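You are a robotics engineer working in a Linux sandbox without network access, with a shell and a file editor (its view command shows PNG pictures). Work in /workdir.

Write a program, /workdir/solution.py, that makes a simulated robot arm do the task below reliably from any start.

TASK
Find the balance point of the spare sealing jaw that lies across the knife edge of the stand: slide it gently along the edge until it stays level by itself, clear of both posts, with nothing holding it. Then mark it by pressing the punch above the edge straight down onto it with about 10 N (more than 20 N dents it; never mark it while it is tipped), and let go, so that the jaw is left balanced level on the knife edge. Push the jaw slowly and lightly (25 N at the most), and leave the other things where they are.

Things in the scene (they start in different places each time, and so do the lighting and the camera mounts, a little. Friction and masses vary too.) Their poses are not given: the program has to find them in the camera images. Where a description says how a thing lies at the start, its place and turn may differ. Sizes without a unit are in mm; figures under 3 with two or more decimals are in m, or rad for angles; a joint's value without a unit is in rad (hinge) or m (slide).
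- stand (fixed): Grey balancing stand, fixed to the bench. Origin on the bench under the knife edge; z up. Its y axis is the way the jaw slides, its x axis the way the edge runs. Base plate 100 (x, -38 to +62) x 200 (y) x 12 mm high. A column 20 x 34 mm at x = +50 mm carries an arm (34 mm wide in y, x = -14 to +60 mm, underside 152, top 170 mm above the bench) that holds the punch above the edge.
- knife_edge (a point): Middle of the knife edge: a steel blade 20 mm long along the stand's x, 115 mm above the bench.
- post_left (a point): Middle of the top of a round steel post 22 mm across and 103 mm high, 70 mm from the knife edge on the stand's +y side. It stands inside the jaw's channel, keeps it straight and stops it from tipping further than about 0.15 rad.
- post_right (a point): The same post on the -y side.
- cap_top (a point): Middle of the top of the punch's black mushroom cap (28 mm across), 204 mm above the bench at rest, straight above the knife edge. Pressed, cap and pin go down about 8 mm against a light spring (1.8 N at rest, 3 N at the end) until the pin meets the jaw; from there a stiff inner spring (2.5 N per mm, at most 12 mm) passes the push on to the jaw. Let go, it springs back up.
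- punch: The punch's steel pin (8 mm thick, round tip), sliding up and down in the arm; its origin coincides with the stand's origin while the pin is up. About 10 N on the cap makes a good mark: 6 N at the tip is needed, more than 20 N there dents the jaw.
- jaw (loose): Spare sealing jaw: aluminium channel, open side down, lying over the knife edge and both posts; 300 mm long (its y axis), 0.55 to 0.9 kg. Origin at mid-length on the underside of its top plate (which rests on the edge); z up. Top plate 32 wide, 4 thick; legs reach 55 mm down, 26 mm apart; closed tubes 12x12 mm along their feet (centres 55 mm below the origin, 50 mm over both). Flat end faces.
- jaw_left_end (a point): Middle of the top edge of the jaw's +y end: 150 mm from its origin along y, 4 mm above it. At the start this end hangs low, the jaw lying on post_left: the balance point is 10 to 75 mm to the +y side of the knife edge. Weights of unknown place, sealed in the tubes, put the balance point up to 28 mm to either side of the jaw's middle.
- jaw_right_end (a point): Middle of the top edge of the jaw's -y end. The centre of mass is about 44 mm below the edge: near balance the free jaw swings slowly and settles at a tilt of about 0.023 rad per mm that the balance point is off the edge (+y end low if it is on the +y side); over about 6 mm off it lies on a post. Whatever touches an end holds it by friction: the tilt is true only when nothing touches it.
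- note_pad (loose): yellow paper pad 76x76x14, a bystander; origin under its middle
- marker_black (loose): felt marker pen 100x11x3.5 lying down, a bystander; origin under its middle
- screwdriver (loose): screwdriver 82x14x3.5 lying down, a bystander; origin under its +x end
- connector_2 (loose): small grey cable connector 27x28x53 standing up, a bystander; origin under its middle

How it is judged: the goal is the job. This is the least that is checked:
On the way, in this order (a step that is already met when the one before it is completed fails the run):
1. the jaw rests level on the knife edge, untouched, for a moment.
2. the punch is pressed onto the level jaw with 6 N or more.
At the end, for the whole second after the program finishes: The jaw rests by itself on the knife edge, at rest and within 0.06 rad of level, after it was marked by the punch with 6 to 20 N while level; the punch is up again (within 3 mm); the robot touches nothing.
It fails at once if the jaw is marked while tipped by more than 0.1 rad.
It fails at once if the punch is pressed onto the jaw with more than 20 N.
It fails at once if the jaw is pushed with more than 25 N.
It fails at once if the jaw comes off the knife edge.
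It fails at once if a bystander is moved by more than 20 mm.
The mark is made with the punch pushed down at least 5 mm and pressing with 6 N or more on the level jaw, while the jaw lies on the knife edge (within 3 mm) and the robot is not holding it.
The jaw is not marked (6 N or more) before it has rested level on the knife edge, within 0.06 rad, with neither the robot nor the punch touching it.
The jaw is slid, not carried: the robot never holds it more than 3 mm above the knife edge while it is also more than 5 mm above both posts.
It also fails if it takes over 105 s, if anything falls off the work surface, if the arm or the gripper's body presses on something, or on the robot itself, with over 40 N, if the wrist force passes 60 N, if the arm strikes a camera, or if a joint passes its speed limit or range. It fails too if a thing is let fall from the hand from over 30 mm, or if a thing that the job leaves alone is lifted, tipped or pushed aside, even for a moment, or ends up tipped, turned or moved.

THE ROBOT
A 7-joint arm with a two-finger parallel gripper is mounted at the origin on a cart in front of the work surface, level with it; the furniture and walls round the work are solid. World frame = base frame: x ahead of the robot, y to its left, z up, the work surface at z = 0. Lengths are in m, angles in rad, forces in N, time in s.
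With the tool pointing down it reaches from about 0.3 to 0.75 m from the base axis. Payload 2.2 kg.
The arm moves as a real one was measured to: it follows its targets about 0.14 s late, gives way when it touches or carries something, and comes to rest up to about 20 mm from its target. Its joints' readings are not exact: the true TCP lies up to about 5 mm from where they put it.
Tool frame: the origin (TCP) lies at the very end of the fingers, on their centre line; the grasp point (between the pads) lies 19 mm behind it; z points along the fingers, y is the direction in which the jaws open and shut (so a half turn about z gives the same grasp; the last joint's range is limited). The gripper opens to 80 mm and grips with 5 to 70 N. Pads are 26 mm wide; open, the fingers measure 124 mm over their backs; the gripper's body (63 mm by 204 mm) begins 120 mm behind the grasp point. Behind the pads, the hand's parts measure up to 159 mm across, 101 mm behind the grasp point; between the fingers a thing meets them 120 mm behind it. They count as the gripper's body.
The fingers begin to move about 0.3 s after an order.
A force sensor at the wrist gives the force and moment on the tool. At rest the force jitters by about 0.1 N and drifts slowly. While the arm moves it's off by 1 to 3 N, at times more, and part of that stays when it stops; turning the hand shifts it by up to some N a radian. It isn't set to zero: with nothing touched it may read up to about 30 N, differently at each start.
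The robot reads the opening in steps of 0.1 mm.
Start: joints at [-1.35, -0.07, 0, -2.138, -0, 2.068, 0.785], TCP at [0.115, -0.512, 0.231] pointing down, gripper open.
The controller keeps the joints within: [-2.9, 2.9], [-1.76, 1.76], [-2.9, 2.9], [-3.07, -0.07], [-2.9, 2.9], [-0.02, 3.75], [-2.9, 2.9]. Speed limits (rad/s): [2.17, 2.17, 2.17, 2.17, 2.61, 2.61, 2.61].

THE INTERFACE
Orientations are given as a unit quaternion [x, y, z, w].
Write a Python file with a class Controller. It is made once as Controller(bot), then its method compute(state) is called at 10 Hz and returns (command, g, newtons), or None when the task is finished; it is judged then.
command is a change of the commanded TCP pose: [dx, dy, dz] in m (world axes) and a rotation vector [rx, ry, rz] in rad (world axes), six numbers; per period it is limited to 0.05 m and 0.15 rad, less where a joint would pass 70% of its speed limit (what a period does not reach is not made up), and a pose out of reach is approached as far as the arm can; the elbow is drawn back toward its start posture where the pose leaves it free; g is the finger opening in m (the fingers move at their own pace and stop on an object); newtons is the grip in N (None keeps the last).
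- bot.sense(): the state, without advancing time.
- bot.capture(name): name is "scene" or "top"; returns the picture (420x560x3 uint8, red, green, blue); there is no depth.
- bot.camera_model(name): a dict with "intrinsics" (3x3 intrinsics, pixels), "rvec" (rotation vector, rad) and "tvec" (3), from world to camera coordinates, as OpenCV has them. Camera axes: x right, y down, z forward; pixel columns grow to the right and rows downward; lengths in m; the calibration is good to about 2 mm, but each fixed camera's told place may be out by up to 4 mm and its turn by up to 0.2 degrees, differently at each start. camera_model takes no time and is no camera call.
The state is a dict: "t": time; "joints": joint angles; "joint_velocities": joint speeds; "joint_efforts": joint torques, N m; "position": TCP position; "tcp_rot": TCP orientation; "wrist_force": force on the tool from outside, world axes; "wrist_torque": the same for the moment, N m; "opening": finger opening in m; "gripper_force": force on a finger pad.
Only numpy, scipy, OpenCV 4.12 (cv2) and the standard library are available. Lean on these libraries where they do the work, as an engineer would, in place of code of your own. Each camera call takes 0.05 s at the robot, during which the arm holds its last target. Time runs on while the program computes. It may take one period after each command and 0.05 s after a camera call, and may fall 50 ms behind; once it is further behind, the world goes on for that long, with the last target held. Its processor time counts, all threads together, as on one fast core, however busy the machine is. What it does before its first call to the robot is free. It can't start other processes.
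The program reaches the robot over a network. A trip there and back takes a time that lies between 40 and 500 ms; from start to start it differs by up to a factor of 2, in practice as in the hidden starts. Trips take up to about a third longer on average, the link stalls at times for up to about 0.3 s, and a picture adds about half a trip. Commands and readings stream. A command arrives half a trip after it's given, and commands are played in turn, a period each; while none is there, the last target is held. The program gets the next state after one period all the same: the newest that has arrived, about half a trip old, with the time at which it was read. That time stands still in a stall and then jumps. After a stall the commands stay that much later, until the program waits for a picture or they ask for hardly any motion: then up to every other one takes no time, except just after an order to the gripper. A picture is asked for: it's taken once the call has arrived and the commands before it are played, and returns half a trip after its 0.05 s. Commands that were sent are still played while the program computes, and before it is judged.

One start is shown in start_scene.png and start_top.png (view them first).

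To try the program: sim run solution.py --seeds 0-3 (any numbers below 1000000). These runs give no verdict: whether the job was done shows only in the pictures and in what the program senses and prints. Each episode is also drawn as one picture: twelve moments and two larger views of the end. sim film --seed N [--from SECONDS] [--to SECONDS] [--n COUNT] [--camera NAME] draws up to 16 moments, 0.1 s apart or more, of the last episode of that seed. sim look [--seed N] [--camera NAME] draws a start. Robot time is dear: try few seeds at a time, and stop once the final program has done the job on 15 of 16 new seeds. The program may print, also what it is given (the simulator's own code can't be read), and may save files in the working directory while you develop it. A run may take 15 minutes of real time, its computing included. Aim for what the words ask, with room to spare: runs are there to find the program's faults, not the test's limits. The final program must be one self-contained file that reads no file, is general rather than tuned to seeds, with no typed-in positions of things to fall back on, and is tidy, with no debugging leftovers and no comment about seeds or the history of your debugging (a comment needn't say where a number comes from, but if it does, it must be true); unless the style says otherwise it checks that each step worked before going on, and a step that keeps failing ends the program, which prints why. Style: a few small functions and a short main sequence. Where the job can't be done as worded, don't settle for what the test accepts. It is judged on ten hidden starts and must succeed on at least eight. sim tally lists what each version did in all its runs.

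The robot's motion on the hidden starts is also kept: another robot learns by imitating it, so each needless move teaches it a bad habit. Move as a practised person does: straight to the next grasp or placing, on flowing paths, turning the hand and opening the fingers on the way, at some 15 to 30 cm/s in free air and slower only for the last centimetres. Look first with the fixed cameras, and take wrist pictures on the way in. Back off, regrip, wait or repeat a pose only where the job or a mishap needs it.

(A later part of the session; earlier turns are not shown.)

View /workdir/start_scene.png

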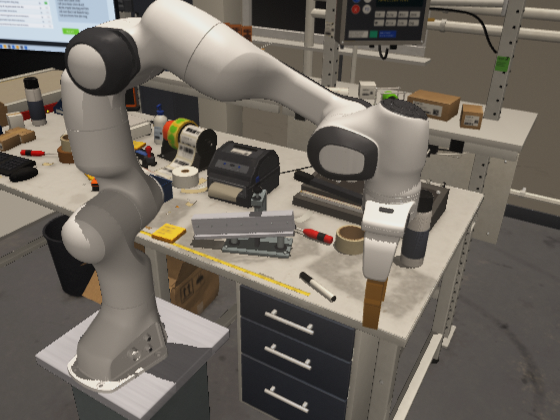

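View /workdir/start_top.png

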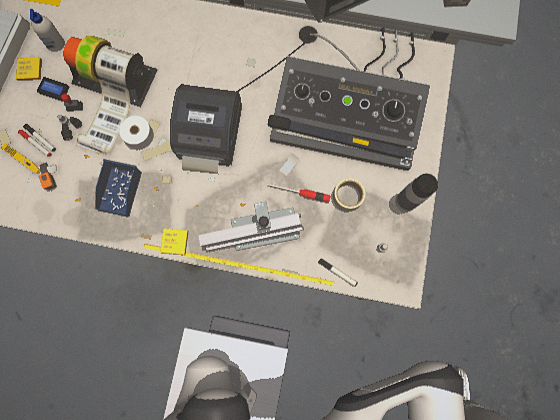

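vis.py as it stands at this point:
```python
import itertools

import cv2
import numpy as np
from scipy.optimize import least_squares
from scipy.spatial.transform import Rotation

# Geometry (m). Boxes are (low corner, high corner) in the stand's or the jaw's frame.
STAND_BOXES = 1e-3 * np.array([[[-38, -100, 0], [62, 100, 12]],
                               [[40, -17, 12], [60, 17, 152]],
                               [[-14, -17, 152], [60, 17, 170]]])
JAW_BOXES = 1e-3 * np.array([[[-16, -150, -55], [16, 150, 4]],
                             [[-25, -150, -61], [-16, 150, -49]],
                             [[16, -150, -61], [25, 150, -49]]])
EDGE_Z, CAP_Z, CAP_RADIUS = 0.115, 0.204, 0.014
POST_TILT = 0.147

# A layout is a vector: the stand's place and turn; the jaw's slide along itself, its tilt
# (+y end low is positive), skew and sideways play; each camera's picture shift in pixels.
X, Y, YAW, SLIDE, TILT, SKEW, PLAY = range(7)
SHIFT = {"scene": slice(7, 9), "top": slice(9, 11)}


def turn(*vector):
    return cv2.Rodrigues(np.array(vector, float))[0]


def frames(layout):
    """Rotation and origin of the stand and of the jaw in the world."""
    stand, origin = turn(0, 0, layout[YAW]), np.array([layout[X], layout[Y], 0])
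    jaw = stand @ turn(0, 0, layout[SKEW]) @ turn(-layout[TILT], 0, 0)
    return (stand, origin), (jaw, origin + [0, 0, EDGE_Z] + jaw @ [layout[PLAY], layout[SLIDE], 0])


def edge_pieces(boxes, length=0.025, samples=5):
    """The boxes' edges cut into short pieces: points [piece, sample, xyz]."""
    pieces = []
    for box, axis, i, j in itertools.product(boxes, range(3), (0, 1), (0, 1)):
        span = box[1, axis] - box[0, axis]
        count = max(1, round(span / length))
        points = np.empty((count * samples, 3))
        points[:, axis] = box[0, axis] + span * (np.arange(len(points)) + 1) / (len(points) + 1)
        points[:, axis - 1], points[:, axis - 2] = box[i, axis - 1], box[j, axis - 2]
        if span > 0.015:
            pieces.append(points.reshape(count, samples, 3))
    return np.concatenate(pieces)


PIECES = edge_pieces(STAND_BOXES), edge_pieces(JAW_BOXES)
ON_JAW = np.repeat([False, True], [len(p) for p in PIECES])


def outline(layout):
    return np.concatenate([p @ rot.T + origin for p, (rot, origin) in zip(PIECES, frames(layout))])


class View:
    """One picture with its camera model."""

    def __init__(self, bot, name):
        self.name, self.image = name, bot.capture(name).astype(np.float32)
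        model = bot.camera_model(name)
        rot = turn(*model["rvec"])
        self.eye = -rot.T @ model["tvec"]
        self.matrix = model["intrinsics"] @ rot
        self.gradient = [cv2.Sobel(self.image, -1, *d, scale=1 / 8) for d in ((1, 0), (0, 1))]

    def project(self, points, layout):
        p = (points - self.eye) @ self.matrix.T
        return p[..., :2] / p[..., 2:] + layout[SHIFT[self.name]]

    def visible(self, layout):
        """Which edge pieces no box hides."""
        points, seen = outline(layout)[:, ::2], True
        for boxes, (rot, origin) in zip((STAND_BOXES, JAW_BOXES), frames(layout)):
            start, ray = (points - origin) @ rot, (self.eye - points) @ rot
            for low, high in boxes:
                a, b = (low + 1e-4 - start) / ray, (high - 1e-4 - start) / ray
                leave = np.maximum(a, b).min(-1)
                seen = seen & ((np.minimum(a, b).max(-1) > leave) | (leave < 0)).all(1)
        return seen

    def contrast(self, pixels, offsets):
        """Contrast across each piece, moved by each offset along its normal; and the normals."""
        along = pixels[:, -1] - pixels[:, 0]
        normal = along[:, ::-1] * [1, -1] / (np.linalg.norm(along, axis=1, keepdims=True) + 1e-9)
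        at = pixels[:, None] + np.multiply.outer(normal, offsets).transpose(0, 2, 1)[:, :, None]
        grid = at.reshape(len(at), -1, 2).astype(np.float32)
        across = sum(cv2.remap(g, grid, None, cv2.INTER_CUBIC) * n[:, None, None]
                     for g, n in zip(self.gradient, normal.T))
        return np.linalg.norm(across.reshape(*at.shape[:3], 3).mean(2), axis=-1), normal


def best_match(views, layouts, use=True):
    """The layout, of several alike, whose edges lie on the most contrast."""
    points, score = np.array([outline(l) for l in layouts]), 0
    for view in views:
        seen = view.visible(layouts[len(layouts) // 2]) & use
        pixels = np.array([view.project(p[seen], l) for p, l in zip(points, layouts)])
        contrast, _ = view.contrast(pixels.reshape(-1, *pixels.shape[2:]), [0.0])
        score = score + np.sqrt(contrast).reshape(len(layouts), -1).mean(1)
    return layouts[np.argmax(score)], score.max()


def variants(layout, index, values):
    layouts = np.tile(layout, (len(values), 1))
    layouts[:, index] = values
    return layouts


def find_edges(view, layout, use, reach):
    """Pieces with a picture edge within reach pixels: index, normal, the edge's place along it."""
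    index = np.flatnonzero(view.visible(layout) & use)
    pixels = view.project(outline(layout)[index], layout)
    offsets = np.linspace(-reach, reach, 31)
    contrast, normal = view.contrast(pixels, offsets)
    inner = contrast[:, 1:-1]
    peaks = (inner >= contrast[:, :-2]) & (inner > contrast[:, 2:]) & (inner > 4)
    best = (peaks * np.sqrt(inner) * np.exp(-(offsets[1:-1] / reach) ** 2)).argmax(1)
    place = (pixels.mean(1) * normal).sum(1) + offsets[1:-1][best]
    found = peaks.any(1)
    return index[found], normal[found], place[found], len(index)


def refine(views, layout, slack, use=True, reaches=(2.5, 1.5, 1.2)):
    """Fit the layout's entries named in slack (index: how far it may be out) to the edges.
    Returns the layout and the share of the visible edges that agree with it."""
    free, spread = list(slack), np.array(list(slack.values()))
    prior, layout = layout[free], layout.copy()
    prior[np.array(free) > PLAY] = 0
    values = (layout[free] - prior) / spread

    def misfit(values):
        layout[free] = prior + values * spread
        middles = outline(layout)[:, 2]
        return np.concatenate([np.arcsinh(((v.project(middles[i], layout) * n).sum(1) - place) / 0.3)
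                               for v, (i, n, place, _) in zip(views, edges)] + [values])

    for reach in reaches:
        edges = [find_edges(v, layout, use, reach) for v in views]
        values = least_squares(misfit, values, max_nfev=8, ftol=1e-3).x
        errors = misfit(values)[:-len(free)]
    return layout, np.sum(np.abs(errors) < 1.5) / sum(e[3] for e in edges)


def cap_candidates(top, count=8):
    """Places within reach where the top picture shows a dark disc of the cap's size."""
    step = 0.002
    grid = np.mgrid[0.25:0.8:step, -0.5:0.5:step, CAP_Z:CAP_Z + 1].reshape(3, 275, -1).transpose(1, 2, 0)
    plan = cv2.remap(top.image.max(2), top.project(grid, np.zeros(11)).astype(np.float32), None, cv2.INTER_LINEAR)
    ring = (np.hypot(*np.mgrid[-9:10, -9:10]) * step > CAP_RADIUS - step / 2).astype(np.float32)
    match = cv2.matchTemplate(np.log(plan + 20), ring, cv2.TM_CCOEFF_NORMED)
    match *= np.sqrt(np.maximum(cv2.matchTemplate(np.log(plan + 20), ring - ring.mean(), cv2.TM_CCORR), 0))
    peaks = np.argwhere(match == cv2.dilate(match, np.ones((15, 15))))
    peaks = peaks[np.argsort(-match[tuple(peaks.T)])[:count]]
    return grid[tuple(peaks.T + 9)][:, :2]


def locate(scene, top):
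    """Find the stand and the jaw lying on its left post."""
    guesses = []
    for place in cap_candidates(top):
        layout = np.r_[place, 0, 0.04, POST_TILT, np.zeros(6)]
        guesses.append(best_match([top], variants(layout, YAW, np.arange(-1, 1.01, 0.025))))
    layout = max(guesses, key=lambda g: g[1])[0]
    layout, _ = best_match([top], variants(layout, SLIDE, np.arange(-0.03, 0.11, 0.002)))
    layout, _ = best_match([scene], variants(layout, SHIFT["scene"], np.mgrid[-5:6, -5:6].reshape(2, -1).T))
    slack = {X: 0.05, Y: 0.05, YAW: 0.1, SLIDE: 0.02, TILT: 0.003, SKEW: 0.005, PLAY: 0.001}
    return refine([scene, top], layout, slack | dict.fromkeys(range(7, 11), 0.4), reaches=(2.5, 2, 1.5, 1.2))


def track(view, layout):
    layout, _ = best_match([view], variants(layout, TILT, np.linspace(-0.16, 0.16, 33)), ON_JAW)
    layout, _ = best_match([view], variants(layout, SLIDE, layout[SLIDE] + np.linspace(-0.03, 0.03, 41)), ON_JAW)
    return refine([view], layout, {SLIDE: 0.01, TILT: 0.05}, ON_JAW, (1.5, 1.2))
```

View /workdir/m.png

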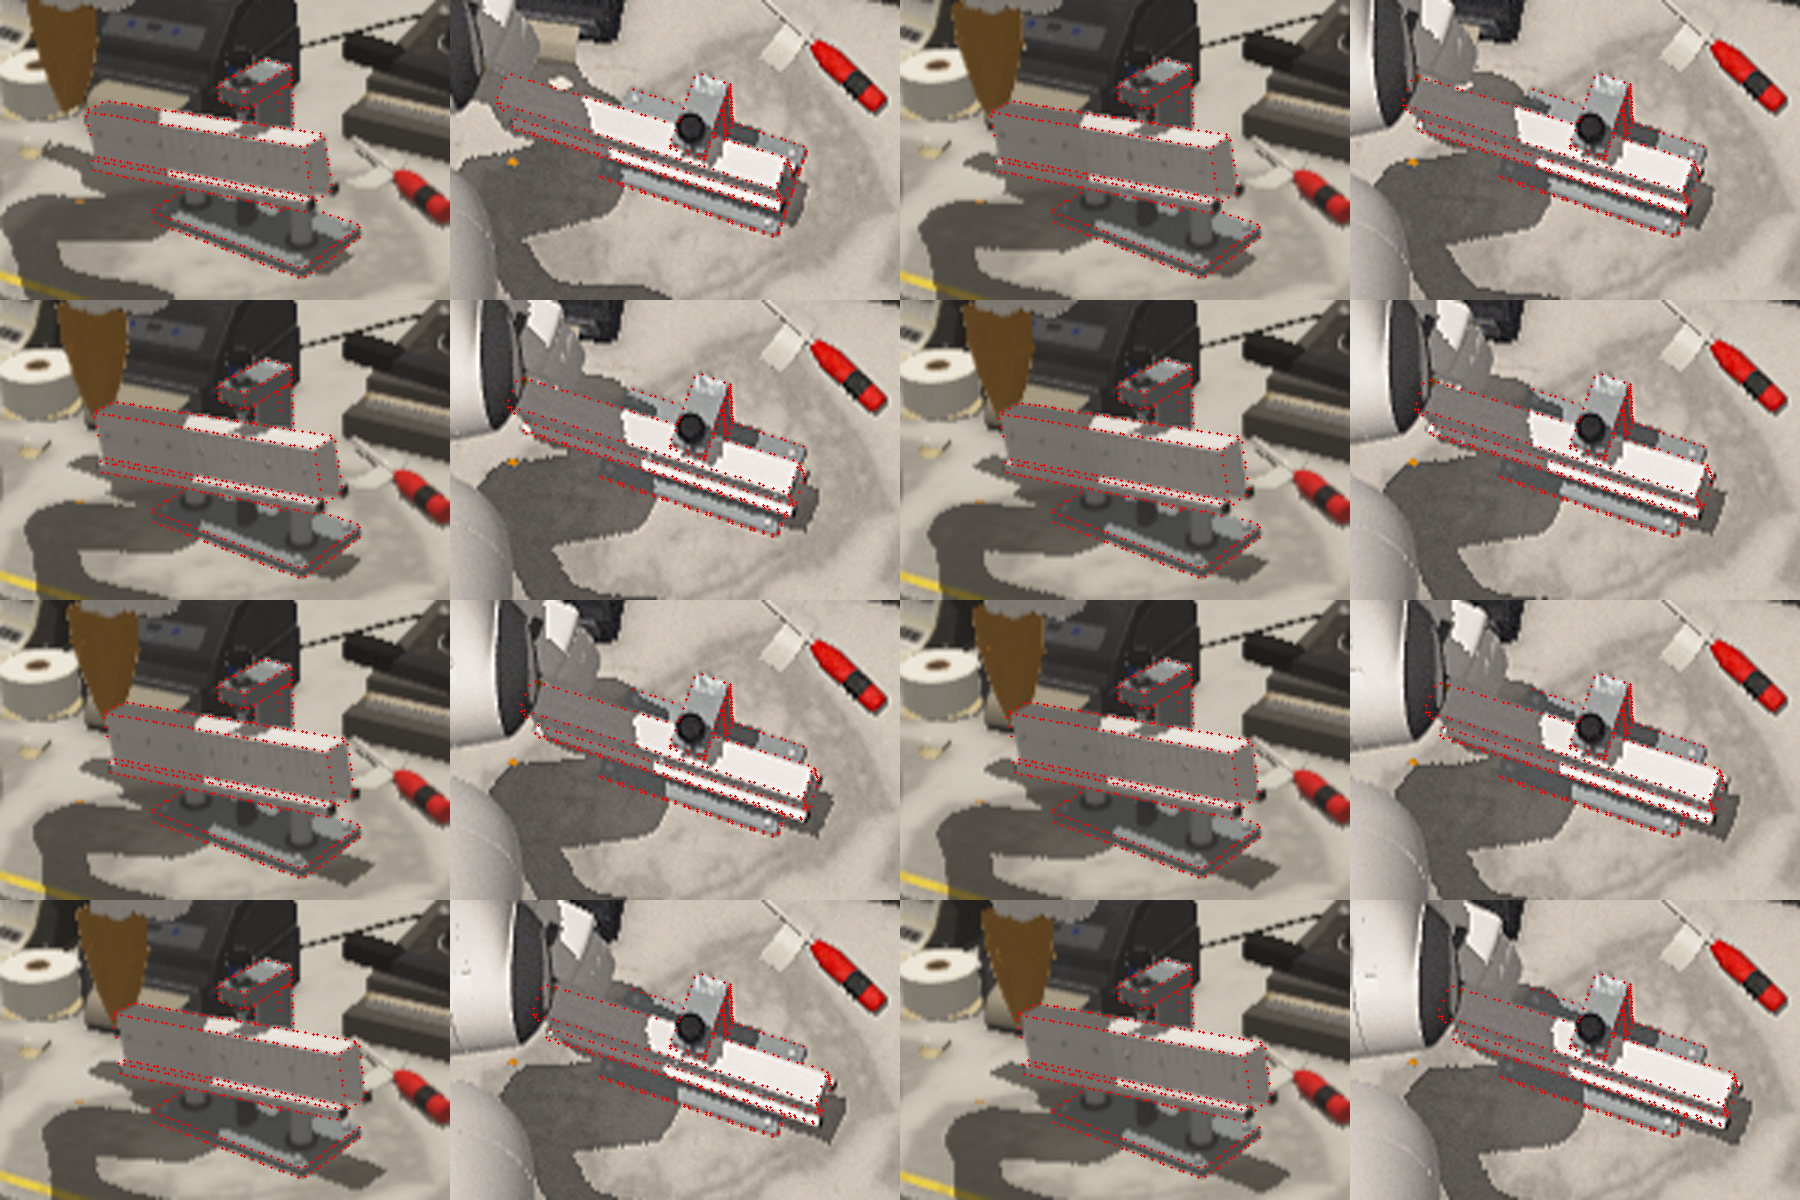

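```bash
cd /workdir; python3 - <<'E'
s=open('vis.py').read()
s=s[:s.index('def track')]
s+='''def track(layout, scene, top=None):
    """Follow the jaw in a new scene picture; with a top picture, its skew as well."""
    layout, _ = best_match([scene], variants(layout, TILT, np.linspace(-0.16, 0.16, 33)), ON_JAW)
    views, slack = [scene], {SLIDE: 0.01, TILT: 0.05}
    if top:
        views, slack = [scene, top], slack | {SKEW: 0.02, PLAY: 0.001}
    layout, _ = best_match(views, variants(layout, SLIDE, layout[SLIDE] + np.linspace(-0.012, 0.012, 17)), ON_JAW)
    return refine(views, layout, slack, ON_JAW, (1.5, 1.2))
'''
s=s.replace("from scipy.optimize","from scipy.interpolate import BPoly\nfrom scipy.optimize")
open('vis.py','w').write(s)
E
cat > ctl.py <<'E'


PERIOD = 0.1
TILT_PER_M = 23.0
LEVEL = 0.03
HALF_PAD = 0.013
DEPTH = 0.02
BACK_OFF = 0.022


class Failure(Exception):
    pass


class Arm:
    """The hand, moved in the stand's frame. Its moves are generators of commands, one per period."""

    def __init__(self, bot, layout, delay):
        self.bot, self.delay = bot, delay
        self.rot, self.origin = frames(layout)[0]
        self.clock, self.sent = 0.0, [(-np.inf, self.position)]

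    @property
    def position(self):
        return (self.bot.sense()["position"] - self.origin) @ self.rot

    @property
    def force(self):
        return self.bot.sense()["wrist_force"] @ self.rot

    @property
    def target(self):
        return self.sent[-1][1]

    @property
    def pending(self):
        """The commanded motion that the readings cannot show yet."""
        shown = self.bot.sense()["t"] - self.delay
        return self.target - next(p for t, p in reversed(self.sent) if t <= shown)

    def step(self, move, spin=0.0):
        self.clock = max(self.clock + PERIOD, self.bot.sense()["t"])
        self.sent.append((self.clock, self.target + move))
        return np.r_[self.rot @ move, 0, 0, spin]

    def steer(self, point):
        return 0.25 * (point - self.position - self.pending)

    def sweep(self, controls, speed=0.27, end_speed=0.03, spin=0.0, accel=0.4):
        """Follow the Bezier curve from the present target through the control points."""
        curve = BPoly(np.array([self.target, *controls])[:, None], [0, 1])(np.linspace(0, 1, 200))
        arc = np.r_[0, np.cumsum(np.linalg.norm(np.diff(curve, axis=0), axis=1))]
        done = pace = 0.0
        while done < arc[-1]:
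            pace = min(speed, pace + accel * PERIOD, end_speed + np.sqrt(1.4 * accel * (arc[-1] - done)))
            ahead = min(done + pace * PERIOD, arc[-1])
            point = np.array([np.interp(ahead, arc, c) for c in curve.T])
            yield self.step(point - self.target, spin * (ahead - done) / arc[-1])
            done = ahead

    def settle(self):
        while self.pending.any():
            yield self.step(np.zeros(3))


def end_point(layout, side):
    """Middle of the top edge of the jaw's left (+1) or right (-1) end, in the stand's frame."""
    return turn(-layout[TILT], 0, 0) @ [0, layout[SLIDE] + side * 0.15, 0.004] + [0, 0, EDGE_Z]


class Controller:
    def __init__(self, bot):
        self.bot, self.steps = bot, self.run()

    def compute(self, state):
        try:
            return next(self.steps), 0.0, 20.0
        except StopIteration:
            return None

    def run(self):
        bot = self.bot
        t0 = bot.sense()["t"]
        views = View(bot, "scene"), View(bot, "top")
        delay = (bot.sense()["t"] - t0) / 2
        l, q = locate(*views); self.layout = l
        print("layout", l, q, "delay", delay)
        self.arm = arm = Arm(bot, l, delay * 0.7 + 0.35)
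        heading = Rotation.from_quat(bot.sense()["tcp_rot"]).apply([1, 0, 0])
        spin = (l[YAW] + np.pi / 2 - np.arctan2(heading[1], heading[0])) % (2 * np.pi)
        touch = end_point(l, 1) + [0, HALF_PAD, -DEPTH]
        stand_off = touch + [0, 0.03, 0]
        high = np.array([0, 0, 0.27])
        yield from arm.sweep([(arm.target + stand_off) / 2 * [1, 1, 0] + high, stand_off * [1, 1, 0] + high + [0, .02, 0], stand_off], spin=spin)
        d = max(0.01, l[SLIDE] - 0.028)
        goal = touch + [0, -d, d * POST_TILT]
        lead = np.array([0, -0.005, 0])
        for i in range(12):
            if i == 0:
                while arm.target[1] > goal[1] + lead[1] + 1e-6:
                    m = arm.steer(goal); m[1] = max(-0.003, goal[1] + lead[1] - arm.target[1])
                    if arm.target[1] > stand_off[1] - .012: m[[0, 2]] = 0
                    yield arm.step(m)
            else:
                yield from arm.sweep([goal + lead], speed=0.03, end_speed=0.0, accel=0.1)
            yield from arm.settle()
            reach = arm.position; lead = arm.target - reach
            print("goal", goal * 1e3, "reach", reach * 1e3, "lead", lead * 1e3)
            yield from arm.sweep([arm.target + [0, BACK_OFF, 0]], speed=0.08)
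            top = View(bot, "top")
            l[SLIDE] -= d
            l, q = track(l, View(bot, "scene"), top); print(bot.sense()["t"], l[3:7], q)
            d = 0.008
            if l[TILT] < 0.13:
                for j in range(14):
                    l, q = track(l, View(bot, "scene")); print("   ", bot.sense()["t"], l[3:7], q)
                l, q = track(l, View(bot, "scene"), View(bot, "top")); print(bot.sense()["t"], l[3:7], q)
                d = l[TILT] / TILT_PER_M
                if l[TILT] < LEVEL: break
            goal = end_point(l, 1) + [0, 0, -DEPTH]; goal[1] = reach[1] - d
        if abs(l[TILT]) > 0.05: return
        hover = np.array([0, 0, CAP_Z + 0.03])
        yield from arm.sweep([arm.target + [0, .03, .17], hover + [0, .03, .06], hover])
        for i in range(8):
            m = arm.steer(hover) * (i > 4); m[2] = -.002
            yield arm.step(m)
        f0 = arm.force[2]
        while arm.force[2] - f0 + 1000 * -arm.pending[2] < 11 and arm.target[2] > .15:
            m = arm.steer(hover); m[2] = -.001
            yield arm.step(m)
        for i in range(15): yield arm.step(np.zeros(3))
        yield from arm.sweep([hover + [0, 0, .01]], speed=.1)
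        for j in range(4):
            l, q = track(l, View(bot, "scene")); print("   ", bot.sense()["t"], l[3:7], q)
E
cat > dbg.py <<'E'


import pickle
np.set_printoptions(precision=4,suppress=True,linewidth=200)
_C=Controller
class Spy:
    def __init__(s,b): s.b=b; s.pics=[]; s.log=[]
    def sense(s): return s.b.sense()
    def camera_model(s,n): return s.b.camera_model(n)
    def capture(s,n):
        im=s.b.capture(n); s.pics.append((len(s.log),{n:im,n+'_m':s.b.camera_model(n)},s.b.sense())); return im
class Controller(_C):
    def __init__(s,bot): super().__init__(Spy(bot))
    def compute(s,st):
        r=super().compute(st)
        if r is None:
            f='/workdir/d/r_%d.pkl'%(s.layout[0]*1e4); print(f)
            pickle.dump((s.bot.log,s.bot.pics,s.layout),open(f,'wb'))
        else: s.bot.log.append((st,s.bot.sense(),s.arm.target))
        return r
E
cat > a2.py <<'E'
import pickle,sys
from vis import *
np.set_printoptions(precision=4,suppress=True,linewidth=200)
log,pics,l=pickle.load(open(sys.argv[1],'rb'))
(S,o),_=frames(l); f0=log[0][1]['wrist_force']
for i,(st,se,cmd) in enumerate(log):
    if any(float(a)<=se['t']<=float(b) for a,b in zip(sys.argv[2::2],sys.argv[3::2])):
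        print(i,'%.2f'%se['t'],(cmd*1e3).round(1),((se['position']-o)@S*1e3).round(1),((se['wrist_force']-f0)@S).round(1))
print(log[-1][0]['joints'])
E
cat vis.py ctl.py dbg.py > dev.py; sim run dev.py --seeds 2
```

```text
seed 2: ran (26.53 s, 0.25 s of it while the program computed)
  peaks (forces smoothed over 0.04 s; joint_speed as a share of its limit): {'wrist_N': 8.62, 'joint_speed': 0.33}
  printed:
    layout [ 0.4512 -0.1168 -0.096   0.0477  0.1458 -0.0049  0.002  -0.4965  0.4869  0.3601 -0.6562] 0.8724279835390947 delay 0.25835
    goal [  0.     189.4847  73.1402] reach [  3.1669 188.4486  73.0362] lead [-8.2883 -3.9639  7.1287]
    7.675 [0.0325 0.1419 0.0248 0.002 ] 0.8827586206896552
    goal [  0.     180.4486  73.136 ] reach [  0.8924 180.1224  74.0981] lead [-9.1807 -3.6376  6.1666]
    10.4 [0.0216 0.0145 0.024  0.0018] 0.8802816901408451
        10.6917 [0.0239 0.0954 0.024  0.0018] 0.8970588235294118
        10.9917 [ 0.0247 -0.0444  0.024   0.0018] 0.9558823529411765
        11.2917 [0.0233 0.105  0.024  0.0018] 0.9117647058823529
        11.5917 [0.0239 0.0124 0.024  0.0018] 0.9264705882352942
        11.8833 [0.0237 0.0237 0.024  0.0018] 0.9117647058823529
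        12.2 [0.0238 0.0843 0.024  0.0018] 0.8823529411764706
        12.5 [ 0.0252 -0.0224  0.024   0.0018] 0.9411764705882353
        12.8 [0.024  0.0849 0.024  0.0018] 0.8970588235294118
        13.0917 [0.0237 0.0216 0.024  0.0018] 0.9117647058823529
        13.3917 [0.0236 0.0206 0.024  0.0018] 0.9117647058823529
        13.7 [0.0238 0.0718 0.024  0.0018] 0.9117647058823529
        13.9917 [ 0.025  -0.0018  0.024   0.0018] 0.8970588235294118
        14.3 [0.0234 0.0663 0.024  0.0018] 0.9117647058823529
        14.6 [0.0238 0.0273 0.024  0.0018] 0.9411764705882353
    15.1917 [0.0215 0.0246 0.0306 0.0019] 0.8873239436619719
        24.2417 [0.0242 0.0369 0.0306 0.0019] 0.8529411764705882
        24.5583 [0.0244 0.037  0.0306 0.0019] 0.8529411764705882
        24.8583 [0.0242 0.0366 0.0306 0.0019] 0.8676470588235294
        25.1583 [0.0243 0.0369 0.0306 0.0019] 0.8529411764705882
    /workdir/d/r_4511.pkl
seed 2 drawn, picture: /workdir/pics/film_14_2.png
1 run
```

```bash
cd /workdir; python3 a2.py d/r_4511.pkl 4 10 15 25; sim film --seed 2 --from 15 --to 24 --n 12
```

View /workdir/pics/film_14_2.png

```text
33 4.08 [ -0.1 239.8  78.4] [-21.2 214.1 158.9] [ 0.7  1.2 -0.6]
34 4.16 [  0.  239.2  70.2] [-15.9 224.4 141. ] [-3.7  2.4  1.3]
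35 4.27 [  0.  236.2  70.2] [-11.5 233.6 117. ] [ 0.1  2.6 -0. ]
36 4.36 [  0.  233.2  70.2] [ -9.6 237.6  98.2] [-2.7  1.1 -1. ]
37 4.47 [  0.  230.2  70.2] [ -8.3 238.7  79.1] [-2.8  2.3  0.4]
38 4.57 [  0.  227.2  70.2] [ -7.9 237.8  69.4] [-0.8  1.8 -1. ]
39 4.66 [  1.9 224.2  74.2] [ -7.6 235.9  65.4] [-1.4  1.3 -0.1]
40 4.77 [  3.  221.2  75.2] [ -6.3 233.1  65.2] [-1.2  1.6  0.4]
41 4.87 [  3.5 218.2  75.9] [ -5.  230.6  65.4] [-1.3  1.3  0.2]
42 4.97 [  3.6 215.2  76.4] [ -3.8 227.9  65.5] [-2.   0.9  0. ]
43 5.07 [  3.1 212.2  76.6] [ -1.5 225.2  66.2] [-1.8  1.  -0.3]
44 5.17 [  2.1 209.2  76.5] [  0.9 222.3  67.1] [-1.7  0.7 -0.1]
45 5.27 [  1.4 206.2  77.4] [  2.5 219.2  67.4] [-1.1  1.2  0.4]
46 5.38 [  0.9 203.2  78.2] [  3.6 215.9  67.5] [-1.7  1.8 -0.1]
47 5.47 [  0.4 200.2  79. ] [  4.5 213.3  67.7] [-1.6  1.2  0.2]
48 5.57 [ -0.2 197.2  79.6] [  5.6 210.7  68.1] [-1.8  1.5  0.2]
49 5.67 [ -1.1 194.2  79.9] [  6.8 208.   68.9] [-1.3  0.8 -0.4]
50 5.77 [ -2.3 191.2  79.9] [  8.  205.3  69.8] [-1.2  0.7  0.7]
51 5.87 [ -3.5 188.2  79.9] [  8.6 202.2  70.7] [-1.6  0.4  0.2]
52 5.97 [ -4.5 185.2  80. ] [  8.4 200.6  71.2] [-1.7  3.3 -0.4]
53 6.08 [ -5.1 184.5  80.2] [  7.3 199.3  71.3] [-1.6  3.7  0.1]
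54 6.17 [ -5.1 184.5  80.2] [  6.1 197.2  71.4] [-1.3  4.3  0.4]
55 6.27 [ -5.1 184.5  80.2] [  5.3 194.6  71.8] [-1.   3.2  0.2]
56 6.37 [ -5.1 184.5  80.2] [  4.4 191.6  72.3] [-1.2  4.6 -0. ]
57 6.47 [ -5.1 184.5  80.2] [  3.7 189.4  72.7] [-1.   3.7  0. ]
58 6.57 [ -5.1 184.5  80.2] [  3.3 188.6  72.9] [-1.   3.5 -0.4]
59 6.67 [ -5.1 188.5  80.2] [  3.2 188.4  73. ] [-1.   3.1 -0.4]
60 6.77 [ -5.1 196.5  80.2] [  3.2 188.4  73. ] [-0.7  3.5 -0.6]
61 6.87 [ -5.1 204.5  80.2] [  3.1 188.4  73. ] [-0.7  3.2 -0.1]
62 6.97 [ -5.1 206.5  80.2] [  3.1 188.7  73. ] [-1.1  1.8 -0.1]
63 7.67 [ -5.2 205.5  80.2] [ -1.2 204.7  73. ] [-1.4  0.8  0.2]
64 7.78 [ -5.4 203.5  80.2] [ -1.2 204.5  73. ] [-1.7  0.9  0.2]
65 7.88 [ -5.8 200.5  80.2] [ -1.2 204.5  73. ] [-1.6  0.9  0.1]
66 7.97 [ -6.1 197.5  80.2] [ -1.1 204.3  73. ] [-1.6  1.1  0.4]
67 8.07 [ -6.4 194.6  80.2] [ -0.9 203.4  73. ] [-1.8  1.6  0.5]
68 8.18 [ -6.7 191.6  80.2] [ -0.3 201.4  73. ] [-1.5  0.9  0.3]
69 8.28 [ -7.  188.6  80.2] [  0.4 198.9  73. ] [-1.8  0.9  0.1]
70 8.38 [ -7.3 185.6  80.2] [  1.  196.4  72.9] [-1.8  1.2 -0. ]
71 8.47 [ -7.6 182.6  80.2] [  1.4 194.   72.7] [-0.6  0.7  0.4]
72 8.57 [ -7.9 179.7  80.3] [  1.3 191.3  72.5] [-1.2  1.  -0.5]
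73 8.68 [ -8.2 177.6  80.3] [  1.  188.4  72.3] [-0.9  4.   0. ]
74 8.78 [ -8.3 176.5  80.3] [  0.9 187.2  72.5] [-1.1  3.4 -0.1]
75 8.88 [ -8.3 176.5  80.3] [  0.8 186.3  73. ] [-0.8  4.  -0.2]
76 8.97 [ -8.3 176.5  80.3] [  0.8 184.7  73.3] [-0.5  3.9 -0.1]
77 9.07 [ -8.3 176.5  80.3] [  0.8 182.7  73.6] [-1.   3.8  0.1]
78 9.18 [ -8.3 176.5  80.3] [  0.9 181.   73.8] [-0.5  3.9 -0.3]
79 9.28 [ -8.3 176.5  80.3] [  0.9 180.2  74. ] [-0.4  3.5 -0. ]
80 9.37 [ -8.3 180.5  80.3] [  0.9 180.1  74.1] [-0.7  3.8 -0.3]
81 9.47 [ -8.3 188.5  80.3] [  0.9 180.1  74.1] [-0.3  3.6 -0.1]
82 9.57 [ -8.3 196.5  80.3] [  0.9 180.1  74.1] [-0.5  3.5 -0.2]
83 9.68 [ -8.3 198.5  80.3] [  0.8 180.4  74.1] [-0.7  1.9  0.4]
84 15.19 [ -8.3 199.1  84.2] [ -3.5 195.3  73.7] [-1.4  0.8  0. ]
85 15.29 [ -8.3 200.2  92.1] [ -3.5 195.3  73.7] [-1.5  0.7  0.3]
86 15.39 [ -8.2 201.3 104.1] [ -3.5 195.3  73.7] [-1.5  1.   0.2]
87 15.49 [ -8.1 201.5 120.1] [ -3.5 195.3  73.8] [-1.5  0.9  0.3]
88 15.59 [ -7.9 199.5 140. ] [ -3.3 195.3  75.1] [-1.4  0.9 -0.1]
89 15.69 [ -7.5 193.7 163.2] [ -3.7 195.2  79.8] [-1.5  1.6 -0.3]
90 15.79 [ -6.9 182.5 187.7] [ -3.6 195.5  89.7] [-1.7  1.4  0.4]
91 15.90 [ -6.1 166.6 209.5] [ -2.8 195.8 106.5] [-0.5  2.4 -0.4]
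92 15.99 [ -5.2 146.8 227.8] [ -2.  194.5 125.1] [-1.6  0.2 -0.7]
93 16.09 [ -4.2 124.1 242.2] [ -1.3 190.  148.8] [-2.   3.5  0.3]
94 16.20 [ -3.2  99.2 252.5] [ -0.7 180.6 176.3] [-1.4  1.  -0.4]
95 16.29 [ -2.2  72.9 258.4] [ -0.5 168.4 198.4] [-0.6  2.6  0.5]
96 16.39 [ -1.3  48.6 259.2] [ -0.2 150.4 219. ] [-0.8  0.8  1.4]
97 16.49 [ -0.6  28.  255.5] [  0.3 128.6 234.9] [-1.  -0.3  0.1]
98 16.60 [ -0.2  12.5 248.1] [  1.1 102.4 246.6] [-1.2  0.2  1.3]
99 16.70 [ -0.    3.  238.9] [  2.2  76.9 252.2] [-3.   0.8  1. ]
100 16.79 [  0.   0. 234.] [  2.6  54.3 253.4] [-1.6 -0.1  0.5]
101 16.79 [  0.   0. 232.] [  2.6  54.3 253.4] [-1.6 -0.1  0.5]
102 16.99 [  0.   0. 230.] [ -0.9  17.9 250. ] [-0.9 -0.1  0.2]
103 17.09 [  0.   0. 228.] [ -2.1   8.9 244.9] [-1.5  0.9  0.5]
104 17.19 [  0.   0. 226.] [ -2.    5.8 239.6] [-2.1  0.2  0.3]
105 17.28 [  0.   0. 224.] [ -1.6   5.3 235.4] [-1.3  1.1  0.5]
106 17.39 [  0.3  -1.3 222. ] [ -1.3   5.2 232. ] [-1.5  1.4  0.3]
107 17.49 [  0.5  -2.2 220. ] [ -1.1   5.1 230. ] [-1.3  0.9 -0. ]
108 17.60 [  0.7  -2.9 218. ] [ -1.2   4.8 228.4] [-1.   1.1  0.6]
109 17.70 [  0.8  -3.3 217. ] [ -1.3   4.4 226.9] [-1.4  1.  -0.1]
110 17.79 [  1.   -3.4 216. ] [ -1.4   3.7 225.3] [-1.6  1.   0.3]
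111 17.89 [  1.1  -3.1 215. ] [ -1.3   2.4 223.4] [-1.6  1.   0.1]
112 17.99 [  1.2  -2.9 214. ] [ -1.2   1.1 221.4] [-1.8  0.9  0.5]
113 18.09 [  1.3  -2.8 213. ] [ -1.1   0.  219.5] [-1.1  1.1  0.1]
114 18.18 [  1.4  -2.7 212. ] [ -1.   -0.5 218.3] [-1.   0.8  0.3]
115 18.29 [  1.4  -2.6 211. ] [ -0.8  -0.8 217.2] [-1.3  1.3  0.5]
116 18.40 [  1.5  -2.6 210. ] [ -0.7  -0.8 216.3] [-1.3  1.3  0.3]
117 18.49 [  1.5  -2.5 209. ] [ -0.6  -0.8 215.5] [-1.5  1.3  0.3]
118 18.59 [  1.6  -2.4 208. ] [ -0.5  -0.8 214.6] [-1.5  1.2  0.1]
119 18.69 [  1.6  -2.3 207. ] [ -0.5  -1.  213.6] [-1.2  1.   0.7]
120 18.79 [  1.7  -2.1 206. ] [ -0.5  -1.2 212.6] [-1.5  1.5  0.6]
121 18.89 [  1.7  -1.9 205. ] [ -0.5  -1.4 211.6] [-1.5  1.3  0.3]
122 18.97 [  1.8  -1.7 204. ] [ -0.4  -1.5 210.8] [-1.4  1.6  0.2]
123 18.97 [  1.8  -1.5 203. ] [ -0.4  -1.5 210.8] [-1.4  1.6  0.2]
124 19.20 [  1.9  -1.3 202. ] [ -0.4  -1.7 208.5] [-1.8  1.   0.4]
125 19.29 [  1.9  -1.2 201. ] [ -0.4  -1.6 207.8] [-1.5  1.   0.3]
126 19.39 [  1.9  -1.  200. ] [ -0.4  -1.6 207.3] [-1.3  1.4  0.3]
127 19.49 [  2.   -0.8 199. ] [ -0.3  -1.6 206.6] [-1.6  1.1  0.1]
128 19.58 [  2.   -0.6 198. ] [ -0.2  -1.6 205.9] [-1.8  1.2  1.2]
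129 19.69 [  2.   -0.4 197. ] [ -0.2  -1.6 205.5] [-2.   1.   1.4]
130 19.79 [  2.   -0.3 196. ] [ -0.2  -1.6 205.3] [-2.   1.3  1.8]
131 19.89 [  2.   -0.1 195. ] [ -0.2  -1.6 204.7] [-2.4  1.1  1.4]
132 20.00 [  2.1   0.1 194. ] [ -0.2  -1.6 203.9] [-1.9  0.8  1.7]
133 20.09 [  2.1   0.3 193. ] [ -0.2  -1.6 203.1] [-2.   1.2  1.9]
134 20.19 [  2.1   0.4 192. ] [ -0.2  -1.6 202.2] [-1.8  1.2  2. ]
135 20.29 [  2.1   0.6 191. ] [ -0.2  -1.6 201.4] [-2.1  0.7  2.1]
136 20.39 [  2.1   0.8 190. ] [ -0.2  -1.6 200.5] [-2.1  1.2  1.9]
137 20.49 [  2.1   0.9 189. ] [ -0.2  -1.6 199.8] [-2.2  1.2  2.1]
138 20.59 [  2.2   1.1 188. ] [ -0.2  -1.6 199. ] [-2.1  0.8  2.4]
139 20.69 [  2.2   1.3 187. ] [ -0.1  -1.5 198.2] [-1.9  1.2  2.1]
140 20.79 [  2.2   1.5 186. ] [ -0.1  -1.5 197.4] [-2.3  1.3  3. ]
141 20.89 [  2.2   1.6 185. ] [ -0.1  -1.6 197. ] [-2.7  0.8  3.7]
142 20.99 [  2.2   1.8 184. ] [ -0.1  -1.5 196.8] [-2.7  0.6  3.9]
143 21.10 [  2.2   2.  183. ] [ -0.1  -1.5 196.5] [-2.6  1.   4.5]
144 21.19 [  2.2   2.1 182. ] [ -0.   -1.5 196.3] [-3.   0.8  5. ]
145 21.28 [  2.2   2.3 181. ] [ -0.   -1.5 196. ] [-3.3  0.9  5.4]
146 21.40 [  2.2   2.5 180. ] [ -0.   -1.5 195.7] [-3.2  0.7  5.9]
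147 21.49 [  2.2   2.5 180. ] [  0.   -1.5 195.5] [-3.3  0.6  6.3]
148 21.59 [  2.2   2.5 180. ] [  0.   -1.5 195.2] [-3.7  0.4  7.1]
149 21.69 [  2.2   2.5 180. ] [  0.   -1.5 195. ] [-3.8  0.6  7.5]
150 21.78 [  2.2   2.5 180. ] [  0.1  -1.5 194.7] [-4.   0.5  8. ]
151 21.89 [  2.2   2.5 180. ] [  0.1  -1.5 194.5] [-3.7  0.5  8.8]
152 21.99 [  2.2   2.5 180. ] [  0.1  -1.5 194.4] [-4.   0.5  8.7]
153 22.09 [  2.2   2.5 180. ] [  0.1  -1.5 194.4] [-3.9  0.3  8.5]
154 22.19 [  2.2   2.5 180. ] [  0.1  -1.5 194.4] [-4.2  0.5  8.4]
155 22.29 [  2.2   2.5 180. ] [  0.1  -1.5 194.4] [-4.   0.9  8.5]
156 22.39 [  2.2   2.5 180. ] [  0.1  -1.5 194.4] [-3.9  0.6  8.6]
157 22.49 [  2.2   2.5 180. ] [  0.1  -1.5 194.4] [-4.1  0.6  8.8]
158 22.59 [  2.2   2.5 180. ] [  0.1  -1.5 194.4] [-4.   0.8  8.5]
159 22.70 [  2.2   2.5 180. ] [  0.1  -1.5 194.4] [-4.1  0.6  8.7]
160 22.79 [  2.2   2.5 180. ] [  0.1  -1.5 194.4] [-4.1  0.4  8.6]
161 22.90 [  2.2   2.5 180. ] [  0.1  -1.5 194.4] [-4.2  0.7  8.5]
162 22.99 [  2.1   2.3 184. ] [  0.1  -1.6 194.4] [-4.   0.7  8.2]
163 23.09 [  1.8   2.  192. ] [  0.1  -1.6 194.4] [-3.9  0.7  8.4]
164 23.19 [  1.4   1.6 202. ] [  0.1  -1.6 194.4] [-4.   0.7  8.5]
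165 23.28 [  1.1   1.2 212. ] [  0.1  -1.5 194.4] [-4.2  0.6  8.8]
166 23.38 [  0.8   0.9 221.9] [  0.1  -1.6 194.4] [-4.   0.8  8.5]
167 23.48 [  0.4   0.5 231.9] [  0.1  -1.6 194.4] [-4.1  0.9  8.5]
168 23.60 [  0.1   0.1 241.9] [  0.4  -1.7 194.9] [-5.3  1.4  7.7]
169 23.70 [  0.   0. 244.] [  0.4  -1.7 197.1] [-3.4  1.4  3.8]
[-0.213  -0.2056 -0.0325 -2.3788 -0.0312  2.1705 -0.9121]
picture: /workdir/pics/part_0_2.png
```

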